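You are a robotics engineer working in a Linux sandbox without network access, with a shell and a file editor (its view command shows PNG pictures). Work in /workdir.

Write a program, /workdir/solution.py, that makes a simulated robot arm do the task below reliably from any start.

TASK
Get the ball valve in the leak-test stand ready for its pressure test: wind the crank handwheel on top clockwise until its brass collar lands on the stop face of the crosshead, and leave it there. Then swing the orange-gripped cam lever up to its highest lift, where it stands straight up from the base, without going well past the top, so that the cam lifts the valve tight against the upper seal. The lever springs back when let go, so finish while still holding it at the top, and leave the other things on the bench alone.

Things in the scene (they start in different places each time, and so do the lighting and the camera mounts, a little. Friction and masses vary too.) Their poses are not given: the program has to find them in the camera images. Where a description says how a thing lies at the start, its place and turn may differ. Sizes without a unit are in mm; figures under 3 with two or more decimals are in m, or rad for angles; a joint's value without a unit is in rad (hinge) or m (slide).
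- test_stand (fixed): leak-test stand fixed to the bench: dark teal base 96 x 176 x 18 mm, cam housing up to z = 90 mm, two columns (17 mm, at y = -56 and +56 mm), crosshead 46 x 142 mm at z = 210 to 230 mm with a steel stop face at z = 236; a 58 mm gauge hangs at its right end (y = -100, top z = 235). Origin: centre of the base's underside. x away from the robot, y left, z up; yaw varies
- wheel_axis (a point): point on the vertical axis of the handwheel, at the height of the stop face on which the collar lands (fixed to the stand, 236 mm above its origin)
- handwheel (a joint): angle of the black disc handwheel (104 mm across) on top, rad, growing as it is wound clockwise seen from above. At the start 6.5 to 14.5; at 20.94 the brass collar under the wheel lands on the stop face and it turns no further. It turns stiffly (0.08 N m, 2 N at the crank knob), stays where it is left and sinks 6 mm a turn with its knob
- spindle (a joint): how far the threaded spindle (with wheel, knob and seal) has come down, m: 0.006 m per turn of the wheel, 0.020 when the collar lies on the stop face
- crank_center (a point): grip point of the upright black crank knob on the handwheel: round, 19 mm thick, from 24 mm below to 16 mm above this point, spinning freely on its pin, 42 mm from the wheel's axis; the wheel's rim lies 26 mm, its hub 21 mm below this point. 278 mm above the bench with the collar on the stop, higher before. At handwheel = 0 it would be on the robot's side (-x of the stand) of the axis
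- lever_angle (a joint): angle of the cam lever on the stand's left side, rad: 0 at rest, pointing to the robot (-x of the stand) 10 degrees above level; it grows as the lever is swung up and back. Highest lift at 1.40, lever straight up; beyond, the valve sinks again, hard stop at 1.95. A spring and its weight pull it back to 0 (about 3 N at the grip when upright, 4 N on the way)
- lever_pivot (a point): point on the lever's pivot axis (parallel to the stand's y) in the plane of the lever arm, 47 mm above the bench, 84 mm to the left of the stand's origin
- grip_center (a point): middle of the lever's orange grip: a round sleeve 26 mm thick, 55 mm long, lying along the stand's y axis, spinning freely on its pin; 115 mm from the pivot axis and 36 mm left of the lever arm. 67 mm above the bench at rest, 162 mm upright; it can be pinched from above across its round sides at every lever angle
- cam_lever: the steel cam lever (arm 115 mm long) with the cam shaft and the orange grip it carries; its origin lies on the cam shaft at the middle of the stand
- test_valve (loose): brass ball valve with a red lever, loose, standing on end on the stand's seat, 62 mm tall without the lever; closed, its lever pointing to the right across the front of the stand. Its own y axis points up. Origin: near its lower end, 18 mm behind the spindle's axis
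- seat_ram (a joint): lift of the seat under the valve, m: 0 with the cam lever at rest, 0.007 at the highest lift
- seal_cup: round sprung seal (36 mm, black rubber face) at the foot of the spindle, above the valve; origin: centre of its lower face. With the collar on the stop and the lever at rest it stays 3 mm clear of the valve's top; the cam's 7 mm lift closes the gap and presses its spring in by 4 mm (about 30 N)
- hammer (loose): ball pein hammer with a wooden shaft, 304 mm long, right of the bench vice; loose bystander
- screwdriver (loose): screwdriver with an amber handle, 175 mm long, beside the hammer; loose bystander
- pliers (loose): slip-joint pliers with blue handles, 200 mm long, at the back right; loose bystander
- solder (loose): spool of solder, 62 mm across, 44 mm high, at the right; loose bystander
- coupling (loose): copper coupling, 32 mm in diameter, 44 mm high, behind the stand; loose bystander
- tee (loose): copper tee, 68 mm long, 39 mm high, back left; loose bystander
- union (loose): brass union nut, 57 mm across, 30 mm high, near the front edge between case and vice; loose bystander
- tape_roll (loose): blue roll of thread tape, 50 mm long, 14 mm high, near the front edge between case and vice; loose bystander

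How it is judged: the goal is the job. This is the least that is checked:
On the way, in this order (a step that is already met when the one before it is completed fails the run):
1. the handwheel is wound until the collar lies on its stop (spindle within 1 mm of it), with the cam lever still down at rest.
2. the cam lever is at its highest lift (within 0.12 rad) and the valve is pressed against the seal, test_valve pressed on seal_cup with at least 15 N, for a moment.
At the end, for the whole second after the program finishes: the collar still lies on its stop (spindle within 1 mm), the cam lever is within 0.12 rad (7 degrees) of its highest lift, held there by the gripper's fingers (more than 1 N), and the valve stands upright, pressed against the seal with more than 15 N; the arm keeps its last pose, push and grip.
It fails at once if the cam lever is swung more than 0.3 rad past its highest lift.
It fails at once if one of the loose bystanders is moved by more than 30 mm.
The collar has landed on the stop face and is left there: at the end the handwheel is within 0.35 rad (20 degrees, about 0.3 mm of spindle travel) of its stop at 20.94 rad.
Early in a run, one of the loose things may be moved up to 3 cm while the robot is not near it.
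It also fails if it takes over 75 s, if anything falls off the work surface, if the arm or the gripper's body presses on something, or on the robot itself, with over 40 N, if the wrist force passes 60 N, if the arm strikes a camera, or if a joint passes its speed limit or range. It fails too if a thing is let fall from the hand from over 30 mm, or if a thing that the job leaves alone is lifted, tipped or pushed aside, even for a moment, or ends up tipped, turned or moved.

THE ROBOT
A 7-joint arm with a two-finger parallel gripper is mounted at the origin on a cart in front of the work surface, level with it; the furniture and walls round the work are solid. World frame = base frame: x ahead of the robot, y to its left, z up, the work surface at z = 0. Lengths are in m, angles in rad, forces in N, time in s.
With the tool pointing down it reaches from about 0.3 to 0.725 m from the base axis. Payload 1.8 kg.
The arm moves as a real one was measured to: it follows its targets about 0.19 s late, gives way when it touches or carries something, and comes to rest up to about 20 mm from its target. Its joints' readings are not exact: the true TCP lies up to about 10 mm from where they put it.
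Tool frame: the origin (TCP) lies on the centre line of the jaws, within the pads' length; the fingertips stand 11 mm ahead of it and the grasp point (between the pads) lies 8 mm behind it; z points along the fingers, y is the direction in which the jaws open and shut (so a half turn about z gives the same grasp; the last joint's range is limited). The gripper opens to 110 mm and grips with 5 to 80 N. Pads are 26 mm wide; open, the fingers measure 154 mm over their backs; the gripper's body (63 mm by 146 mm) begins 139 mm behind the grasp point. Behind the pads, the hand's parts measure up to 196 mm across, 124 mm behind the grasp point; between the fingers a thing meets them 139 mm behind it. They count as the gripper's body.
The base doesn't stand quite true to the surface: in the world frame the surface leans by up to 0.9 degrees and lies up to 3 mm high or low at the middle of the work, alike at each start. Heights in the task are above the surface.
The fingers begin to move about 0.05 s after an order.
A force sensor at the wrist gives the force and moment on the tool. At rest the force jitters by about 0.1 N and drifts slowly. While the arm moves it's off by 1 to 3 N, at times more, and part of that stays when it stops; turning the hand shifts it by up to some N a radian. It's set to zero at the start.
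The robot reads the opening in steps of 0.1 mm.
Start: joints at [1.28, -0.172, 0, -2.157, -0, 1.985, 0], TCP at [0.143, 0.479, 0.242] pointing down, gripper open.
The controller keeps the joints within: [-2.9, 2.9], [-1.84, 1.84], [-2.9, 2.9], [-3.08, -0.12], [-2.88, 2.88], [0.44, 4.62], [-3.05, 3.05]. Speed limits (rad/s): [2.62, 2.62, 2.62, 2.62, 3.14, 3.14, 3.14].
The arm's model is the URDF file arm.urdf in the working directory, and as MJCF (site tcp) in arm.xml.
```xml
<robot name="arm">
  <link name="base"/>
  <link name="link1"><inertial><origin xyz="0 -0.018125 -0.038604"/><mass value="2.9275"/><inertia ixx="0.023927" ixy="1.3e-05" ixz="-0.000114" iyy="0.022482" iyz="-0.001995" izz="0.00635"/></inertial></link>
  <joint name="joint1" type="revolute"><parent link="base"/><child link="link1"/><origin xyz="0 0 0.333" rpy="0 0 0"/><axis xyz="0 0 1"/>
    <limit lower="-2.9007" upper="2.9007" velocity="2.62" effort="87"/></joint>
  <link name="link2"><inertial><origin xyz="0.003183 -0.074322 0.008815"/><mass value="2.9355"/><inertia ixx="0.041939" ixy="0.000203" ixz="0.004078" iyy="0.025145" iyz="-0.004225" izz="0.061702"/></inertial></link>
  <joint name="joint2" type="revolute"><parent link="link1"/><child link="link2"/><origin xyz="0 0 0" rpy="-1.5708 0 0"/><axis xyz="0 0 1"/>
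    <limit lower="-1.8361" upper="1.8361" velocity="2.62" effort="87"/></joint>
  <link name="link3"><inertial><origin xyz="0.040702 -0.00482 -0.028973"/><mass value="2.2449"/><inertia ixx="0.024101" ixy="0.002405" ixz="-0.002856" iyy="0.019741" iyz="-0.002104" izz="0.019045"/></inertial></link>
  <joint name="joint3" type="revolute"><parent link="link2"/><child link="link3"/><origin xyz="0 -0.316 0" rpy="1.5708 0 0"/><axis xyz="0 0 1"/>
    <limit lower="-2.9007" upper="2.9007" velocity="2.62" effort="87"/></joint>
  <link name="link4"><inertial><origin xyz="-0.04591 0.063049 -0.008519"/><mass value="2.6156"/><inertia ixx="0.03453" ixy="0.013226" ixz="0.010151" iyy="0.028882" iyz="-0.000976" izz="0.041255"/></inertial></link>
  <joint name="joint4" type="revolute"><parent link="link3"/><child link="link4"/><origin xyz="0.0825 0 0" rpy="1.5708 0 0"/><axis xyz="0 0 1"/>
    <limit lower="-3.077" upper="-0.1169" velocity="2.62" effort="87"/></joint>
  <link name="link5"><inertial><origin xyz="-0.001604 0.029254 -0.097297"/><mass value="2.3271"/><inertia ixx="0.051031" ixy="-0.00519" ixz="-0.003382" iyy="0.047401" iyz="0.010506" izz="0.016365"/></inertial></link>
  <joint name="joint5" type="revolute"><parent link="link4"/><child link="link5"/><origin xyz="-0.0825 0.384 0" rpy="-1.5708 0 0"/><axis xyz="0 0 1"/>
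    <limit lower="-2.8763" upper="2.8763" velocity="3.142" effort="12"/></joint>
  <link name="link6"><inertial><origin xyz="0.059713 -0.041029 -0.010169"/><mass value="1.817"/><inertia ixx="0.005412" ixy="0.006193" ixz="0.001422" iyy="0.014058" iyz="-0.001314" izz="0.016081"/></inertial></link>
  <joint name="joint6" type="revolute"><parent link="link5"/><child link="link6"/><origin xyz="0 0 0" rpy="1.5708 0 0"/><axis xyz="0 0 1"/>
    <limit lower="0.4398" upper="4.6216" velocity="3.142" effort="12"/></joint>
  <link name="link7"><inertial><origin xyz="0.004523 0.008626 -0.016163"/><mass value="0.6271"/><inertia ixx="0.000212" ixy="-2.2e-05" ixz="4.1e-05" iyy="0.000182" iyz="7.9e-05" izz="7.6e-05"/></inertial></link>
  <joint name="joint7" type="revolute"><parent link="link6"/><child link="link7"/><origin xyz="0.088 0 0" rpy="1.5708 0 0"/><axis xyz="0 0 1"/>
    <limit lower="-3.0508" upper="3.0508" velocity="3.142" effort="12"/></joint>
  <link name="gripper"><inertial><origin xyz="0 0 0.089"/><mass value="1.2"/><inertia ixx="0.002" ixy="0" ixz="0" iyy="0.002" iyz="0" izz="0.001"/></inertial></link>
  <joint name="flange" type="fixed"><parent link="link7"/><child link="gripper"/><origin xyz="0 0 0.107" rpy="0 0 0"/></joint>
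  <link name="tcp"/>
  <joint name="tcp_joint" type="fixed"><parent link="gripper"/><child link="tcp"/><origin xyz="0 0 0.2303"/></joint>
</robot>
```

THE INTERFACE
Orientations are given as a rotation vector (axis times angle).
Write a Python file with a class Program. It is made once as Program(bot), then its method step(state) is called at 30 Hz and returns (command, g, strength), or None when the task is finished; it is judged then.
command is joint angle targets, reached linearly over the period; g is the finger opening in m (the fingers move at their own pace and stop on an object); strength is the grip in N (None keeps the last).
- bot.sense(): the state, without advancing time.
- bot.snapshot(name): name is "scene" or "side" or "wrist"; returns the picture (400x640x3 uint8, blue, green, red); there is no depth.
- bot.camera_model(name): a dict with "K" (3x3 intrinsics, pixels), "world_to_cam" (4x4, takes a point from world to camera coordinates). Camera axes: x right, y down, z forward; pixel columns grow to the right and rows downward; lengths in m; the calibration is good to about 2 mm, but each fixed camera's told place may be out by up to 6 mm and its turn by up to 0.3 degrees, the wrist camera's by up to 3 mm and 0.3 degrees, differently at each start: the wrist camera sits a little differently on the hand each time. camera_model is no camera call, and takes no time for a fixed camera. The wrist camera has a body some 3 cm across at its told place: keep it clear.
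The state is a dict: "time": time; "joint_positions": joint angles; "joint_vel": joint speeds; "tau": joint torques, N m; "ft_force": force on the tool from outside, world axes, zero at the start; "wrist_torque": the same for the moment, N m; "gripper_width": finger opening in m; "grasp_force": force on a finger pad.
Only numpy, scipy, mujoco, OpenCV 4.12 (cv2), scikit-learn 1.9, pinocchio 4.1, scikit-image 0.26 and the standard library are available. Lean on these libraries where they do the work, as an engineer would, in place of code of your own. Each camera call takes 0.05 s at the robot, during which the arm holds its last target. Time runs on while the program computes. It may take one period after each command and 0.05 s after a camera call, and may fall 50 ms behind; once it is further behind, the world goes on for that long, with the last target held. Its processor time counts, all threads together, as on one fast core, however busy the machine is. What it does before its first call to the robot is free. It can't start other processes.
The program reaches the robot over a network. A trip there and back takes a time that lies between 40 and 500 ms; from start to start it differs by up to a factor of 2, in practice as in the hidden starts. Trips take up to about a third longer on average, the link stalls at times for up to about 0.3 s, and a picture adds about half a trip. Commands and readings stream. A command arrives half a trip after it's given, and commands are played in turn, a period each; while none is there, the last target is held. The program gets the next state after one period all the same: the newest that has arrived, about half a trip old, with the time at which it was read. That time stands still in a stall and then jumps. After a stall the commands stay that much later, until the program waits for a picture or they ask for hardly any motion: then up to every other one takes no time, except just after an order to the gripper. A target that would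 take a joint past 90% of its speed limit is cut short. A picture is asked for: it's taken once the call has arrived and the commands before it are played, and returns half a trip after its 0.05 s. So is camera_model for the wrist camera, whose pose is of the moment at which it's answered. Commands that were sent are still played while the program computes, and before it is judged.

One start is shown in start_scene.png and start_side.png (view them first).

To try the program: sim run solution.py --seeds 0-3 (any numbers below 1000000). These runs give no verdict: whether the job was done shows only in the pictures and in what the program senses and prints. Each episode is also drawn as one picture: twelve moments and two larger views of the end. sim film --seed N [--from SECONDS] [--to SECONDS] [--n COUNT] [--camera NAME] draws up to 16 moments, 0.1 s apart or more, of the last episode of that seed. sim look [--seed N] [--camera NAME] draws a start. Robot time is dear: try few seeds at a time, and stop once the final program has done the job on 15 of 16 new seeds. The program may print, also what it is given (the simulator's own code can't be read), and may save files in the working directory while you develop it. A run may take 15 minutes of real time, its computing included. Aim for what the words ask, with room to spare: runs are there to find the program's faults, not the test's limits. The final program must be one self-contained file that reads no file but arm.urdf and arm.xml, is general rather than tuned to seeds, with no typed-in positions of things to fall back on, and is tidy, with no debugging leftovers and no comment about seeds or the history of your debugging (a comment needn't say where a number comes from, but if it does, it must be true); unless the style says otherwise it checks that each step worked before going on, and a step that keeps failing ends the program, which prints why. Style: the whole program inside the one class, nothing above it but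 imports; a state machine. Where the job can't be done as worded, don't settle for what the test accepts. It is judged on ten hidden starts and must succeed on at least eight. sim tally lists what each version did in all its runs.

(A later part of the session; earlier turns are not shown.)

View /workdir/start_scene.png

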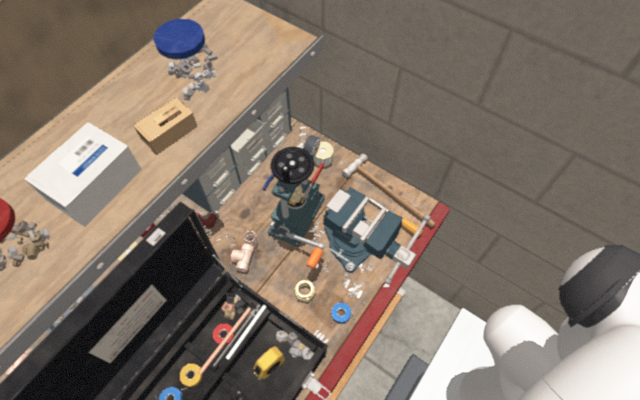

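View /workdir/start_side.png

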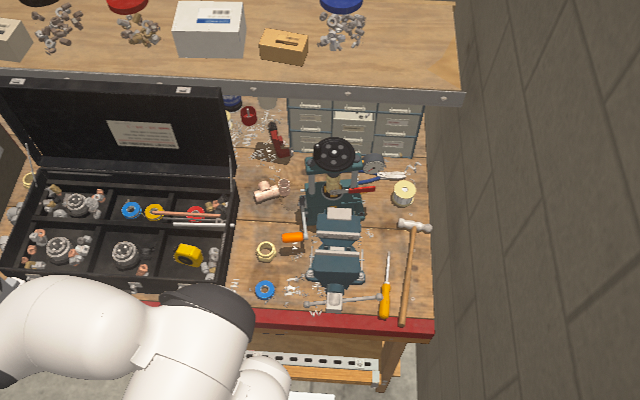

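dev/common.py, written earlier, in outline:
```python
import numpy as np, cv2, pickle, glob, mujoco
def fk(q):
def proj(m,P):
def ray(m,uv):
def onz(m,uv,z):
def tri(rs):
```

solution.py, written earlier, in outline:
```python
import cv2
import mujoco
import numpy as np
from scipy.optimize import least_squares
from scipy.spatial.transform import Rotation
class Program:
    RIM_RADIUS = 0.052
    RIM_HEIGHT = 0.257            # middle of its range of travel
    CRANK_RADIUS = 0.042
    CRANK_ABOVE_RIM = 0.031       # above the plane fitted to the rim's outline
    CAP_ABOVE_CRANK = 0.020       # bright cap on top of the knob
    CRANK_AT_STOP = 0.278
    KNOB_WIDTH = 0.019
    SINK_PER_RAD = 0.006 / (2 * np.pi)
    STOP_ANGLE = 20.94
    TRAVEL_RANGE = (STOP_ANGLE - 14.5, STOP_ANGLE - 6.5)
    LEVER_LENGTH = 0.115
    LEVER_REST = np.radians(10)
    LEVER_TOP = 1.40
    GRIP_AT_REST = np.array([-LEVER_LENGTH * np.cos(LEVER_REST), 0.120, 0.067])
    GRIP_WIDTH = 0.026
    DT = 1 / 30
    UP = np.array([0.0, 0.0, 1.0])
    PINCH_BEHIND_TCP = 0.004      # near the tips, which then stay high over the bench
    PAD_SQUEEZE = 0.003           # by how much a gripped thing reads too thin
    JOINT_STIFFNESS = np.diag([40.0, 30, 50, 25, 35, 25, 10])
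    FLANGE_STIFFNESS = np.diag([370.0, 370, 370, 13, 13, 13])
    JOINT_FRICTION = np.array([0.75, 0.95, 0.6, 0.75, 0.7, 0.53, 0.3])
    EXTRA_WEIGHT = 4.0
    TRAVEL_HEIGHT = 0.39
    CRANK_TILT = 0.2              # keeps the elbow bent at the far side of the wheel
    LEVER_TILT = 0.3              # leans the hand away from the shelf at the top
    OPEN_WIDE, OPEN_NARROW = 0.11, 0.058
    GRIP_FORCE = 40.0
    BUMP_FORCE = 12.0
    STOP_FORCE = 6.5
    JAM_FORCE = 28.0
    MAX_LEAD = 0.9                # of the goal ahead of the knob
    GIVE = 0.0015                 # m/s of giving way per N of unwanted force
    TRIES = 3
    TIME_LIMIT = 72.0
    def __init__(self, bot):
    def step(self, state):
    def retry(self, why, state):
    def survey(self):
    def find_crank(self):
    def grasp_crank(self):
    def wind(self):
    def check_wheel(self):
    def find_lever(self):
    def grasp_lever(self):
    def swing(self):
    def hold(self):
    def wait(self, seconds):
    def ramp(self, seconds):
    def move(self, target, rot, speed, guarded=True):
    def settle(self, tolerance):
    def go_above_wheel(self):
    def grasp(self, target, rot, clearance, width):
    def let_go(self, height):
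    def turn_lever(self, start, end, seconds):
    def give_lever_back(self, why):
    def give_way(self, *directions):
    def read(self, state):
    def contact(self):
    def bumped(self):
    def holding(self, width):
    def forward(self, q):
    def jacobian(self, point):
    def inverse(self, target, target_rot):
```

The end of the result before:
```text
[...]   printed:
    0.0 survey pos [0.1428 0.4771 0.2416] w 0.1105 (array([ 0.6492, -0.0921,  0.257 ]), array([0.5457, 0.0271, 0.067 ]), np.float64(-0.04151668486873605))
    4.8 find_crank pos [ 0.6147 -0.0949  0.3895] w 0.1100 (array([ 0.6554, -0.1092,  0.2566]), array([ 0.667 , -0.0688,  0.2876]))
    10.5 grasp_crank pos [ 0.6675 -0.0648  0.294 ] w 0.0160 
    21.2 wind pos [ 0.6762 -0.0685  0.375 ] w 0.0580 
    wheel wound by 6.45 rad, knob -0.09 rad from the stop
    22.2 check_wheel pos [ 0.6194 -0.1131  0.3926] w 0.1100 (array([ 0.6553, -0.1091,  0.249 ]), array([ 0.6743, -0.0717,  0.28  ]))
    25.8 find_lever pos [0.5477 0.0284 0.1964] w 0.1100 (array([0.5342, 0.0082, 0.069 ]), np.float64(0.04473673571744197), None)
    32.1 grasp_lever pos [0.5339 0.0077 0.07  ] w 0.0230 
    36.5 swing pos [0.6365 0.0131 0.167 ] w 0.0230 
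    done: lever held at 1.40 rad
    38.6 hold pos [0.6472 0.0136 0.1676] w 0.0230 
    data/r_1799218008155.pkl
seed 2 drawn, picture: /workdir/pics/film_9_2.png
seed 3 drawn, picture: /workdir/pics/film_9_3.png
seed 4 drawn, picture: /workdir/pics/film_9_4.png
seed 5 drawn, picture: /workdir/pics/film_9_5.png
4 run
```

```bash
cd /workdir; cat > dev/vw.py <<'E'
from common import *
import sys; sys.path.insert(0,'/workdir')
from solution import Program
p=Program(None)
rows=[]
for f in sys.argv[1:]:
    log,views=pickle.load(open(f,'rb')); row=[]
    for name,state,v,info in views:
        v['value']=v['image'].max(2).astype(np.float32)
        if state=='survey' and info['t']<1:
            r=p.locate_stand(v); print(f,name,r,r and p.stand_yaw(*r[1:])); g=r[2]
        elif state=='find_lever': g=info['grip']
        else: continue
        u=p.project(v,g).astype(int); h=30 if name!='wrist' else 60
        im=v['image'][u[1]-h:u[1]+h,u[0]-h:u[0]+h]; m=cv2.inRange(cv2.cvtColor(im,cv2.COLOR_BGR2HSV),(6,125,90),(16,255,255))
        row+=[cv2.resize(x,(240,240),interpolation=cv2.INTER_NEAREST) for x in (im,cv2.cvtColor(m,cv2.COLOR_GRAY2BGR))]
    rows.append(np.hstack(row[:6]))
cv2.imwrite('pics/z.png',np.vstack(rows))
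E
python3 dev/vw.py data/r_*
```

View /workdir/pics/z.png

View /workdir/pics/film_9_3.png

```text
data/r_1799217287828.pkl scene (np.float32(0.48951587), array([ 0.6349, -0.0833,  0.257 ]), array([ 0.4963, -0.0013,  0.067 ])) 0.28000000000000114
data/r_1799217287828.pkl side (np.float32(0.4875946), array([ 0.6338, -0.0856,  0.257 ]), array([ 0.4936, -0.0064,  0.067 ])) 0.30000000000000115
data/r_1799217627051.pkl scene (np.float32(0.45297432), array([ 0.6597, -0.1089,  0.257 ]), array([0.6036, 0.042 , 0.067 ])) -0.39999999999999947
data/r_1799217627051.pkl side (np.float32(0.45087567), array([ 0.6543, -0.1093,  0.257 ]), array([0.5954, 0.0491, 0.067 ])) -0.39999999999999947
data/r_1799218008155.pkl scene (np.float32(0.4906121), array([ 0.6481, -0.091 ,  0.257 ]), array([0.5316, 0.0142, 0.067 ])) 0.08000000000000052
data/r_1799218008155.pkl side (np.float32(0.402281), array([ 0.6503, -0.0933,  0.257 ]), array([0.5599, 0.0399, 0.067 ])) -0.15999999999999925
data/r_1799218012800.pkl scene (np.float32(0.4608384), array([ 0.6469, -0.1126,  0.257 ]), array([0.5512, 0.0169, 0.067 ])) -0.11999999999999922
data/r_1799218012800.pkl side None None
Traceback (most recent call last):
  File "/workdir/dev/vw.py", line 11, in <module>
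    r=p.locate_stand(v); print(f,name,r,r and p.stand_yaw(*r[1:])); g=r[2]
                                                                      ~^^^
TypeError: 'NoneType' object is not subscriptable
```

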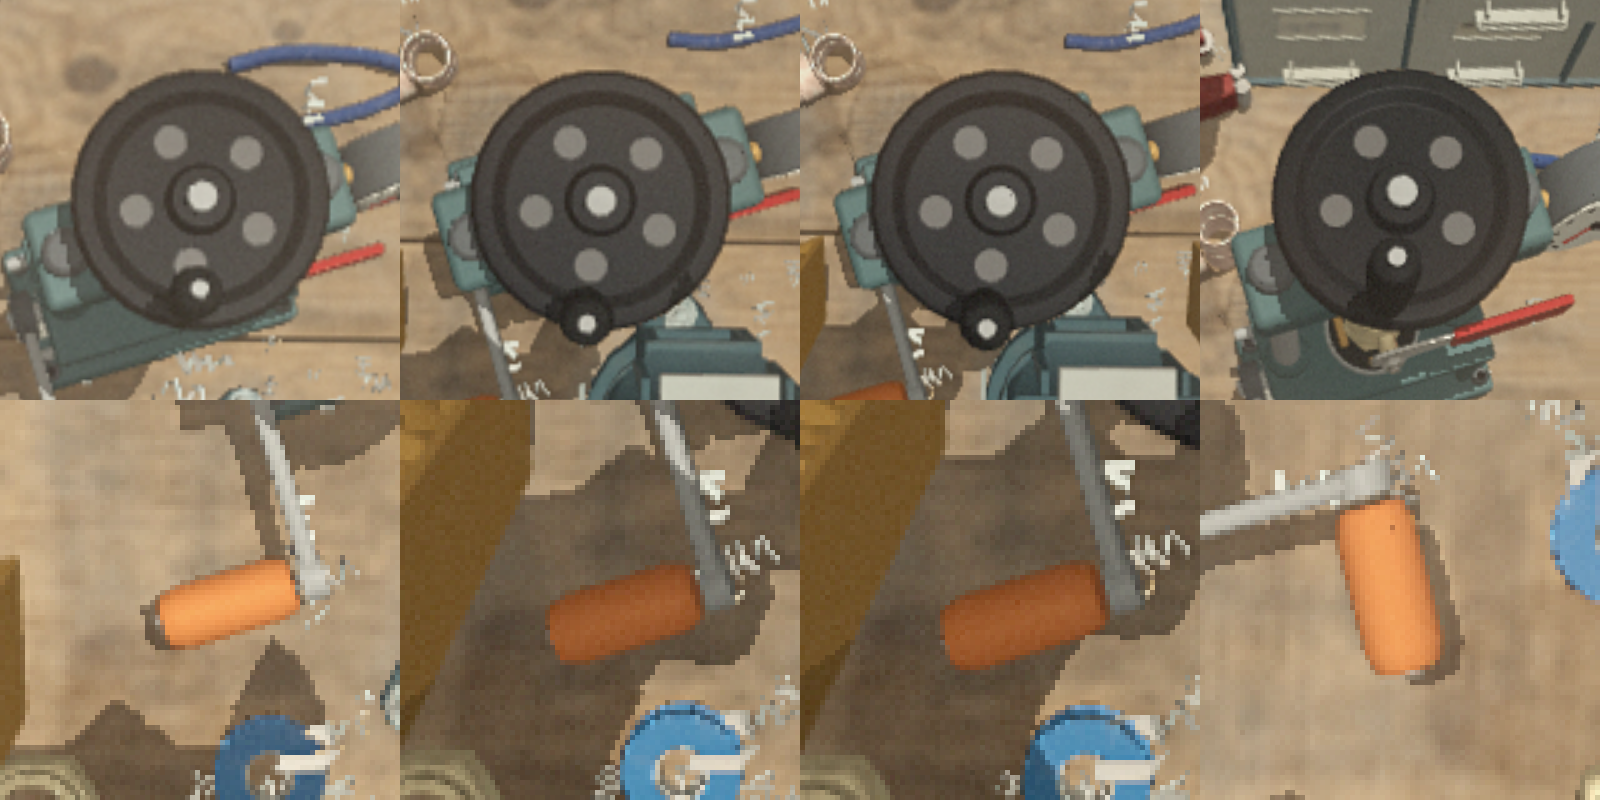

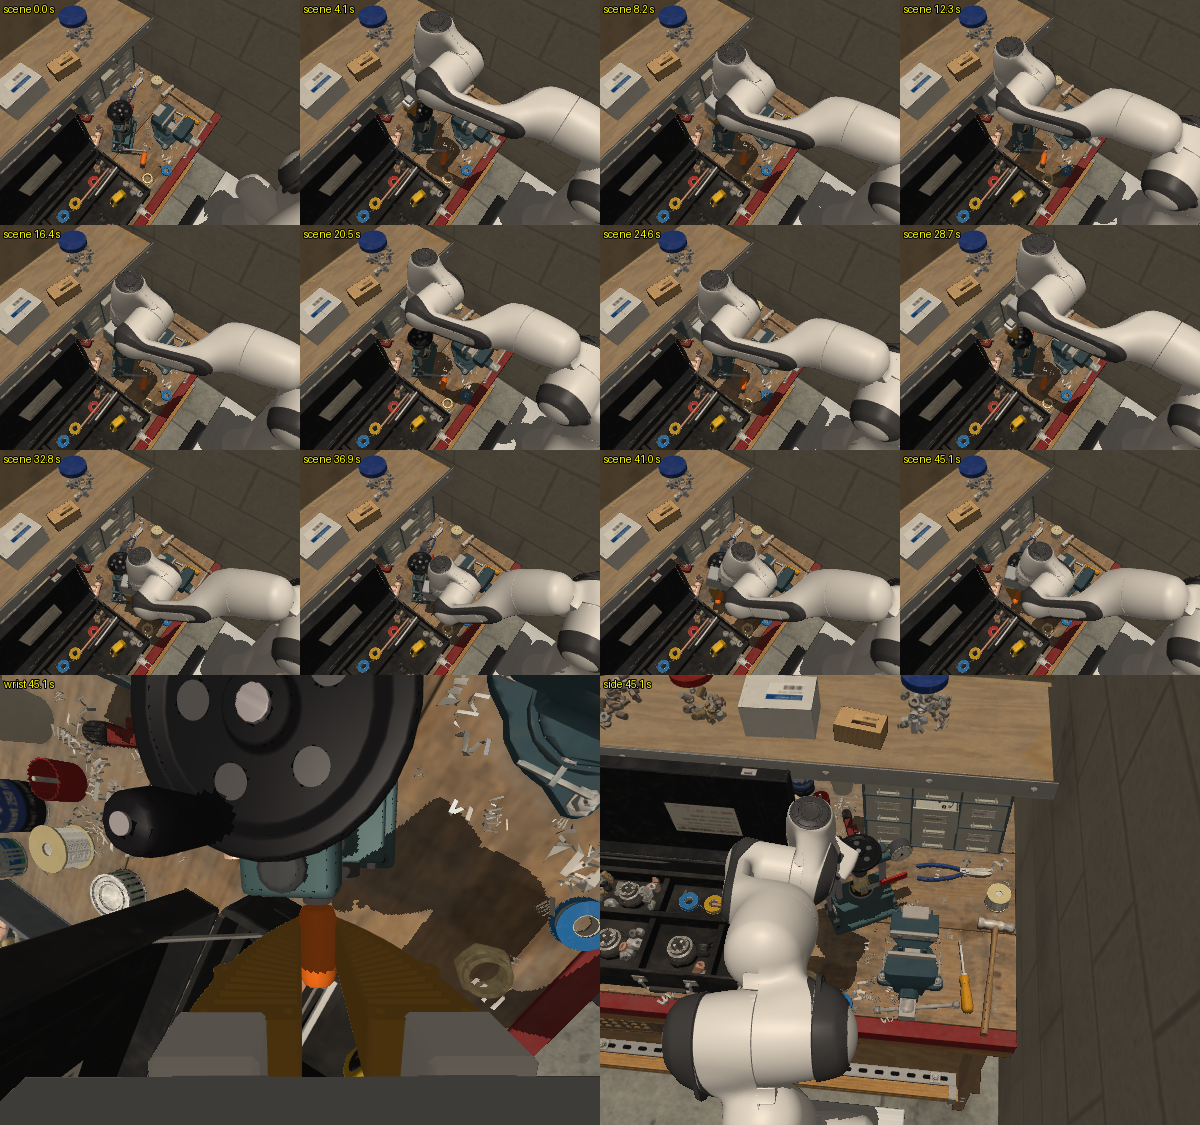

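```bash
cd /workdir; sed -i 's/; g=r\[2\]/; g=log[-1]["pivot"]-np.array([np.cos(log[-1]["yaw"])*.113,np.sin(log[-1]["yaw"])*.113,-.02])/' dev/vw.py; python3 dev/vw.py data/r_* | tail -5
```

View /workdir/pics/z.png

```text
data/r_1799218012800.pkl side None None
data/r_1799218021414.pkl scene (np.float32(0.46589774), array([ 0.6411, -0.0122,  0.257 ]), array([0.4804, 0.0401, 0.067 ])) 0.5000000000000013
data/r_1799218021414.pkl side (np.float32(0.4339873), array([ 0.6412, -0.0125,  0.257 ]), array([0.4805, 0.0397, 0.067 ])) 0.5000000000000013
data/r_1799218032440.pkl scene (np.float32(0.48969802), array([ 0.6362, -0.1109,  0.257 ]), array([ 0.4977, -0.0212,  0.067 ])) 0.24000000000000066
data/r_1799218032440.pkl side (np.float32(0.467166), array([ 0.6465, -0.1148,  0.257 ]), array([ 0.5065, -0.0202,  0.067 ])) 0.22000000000000108
```

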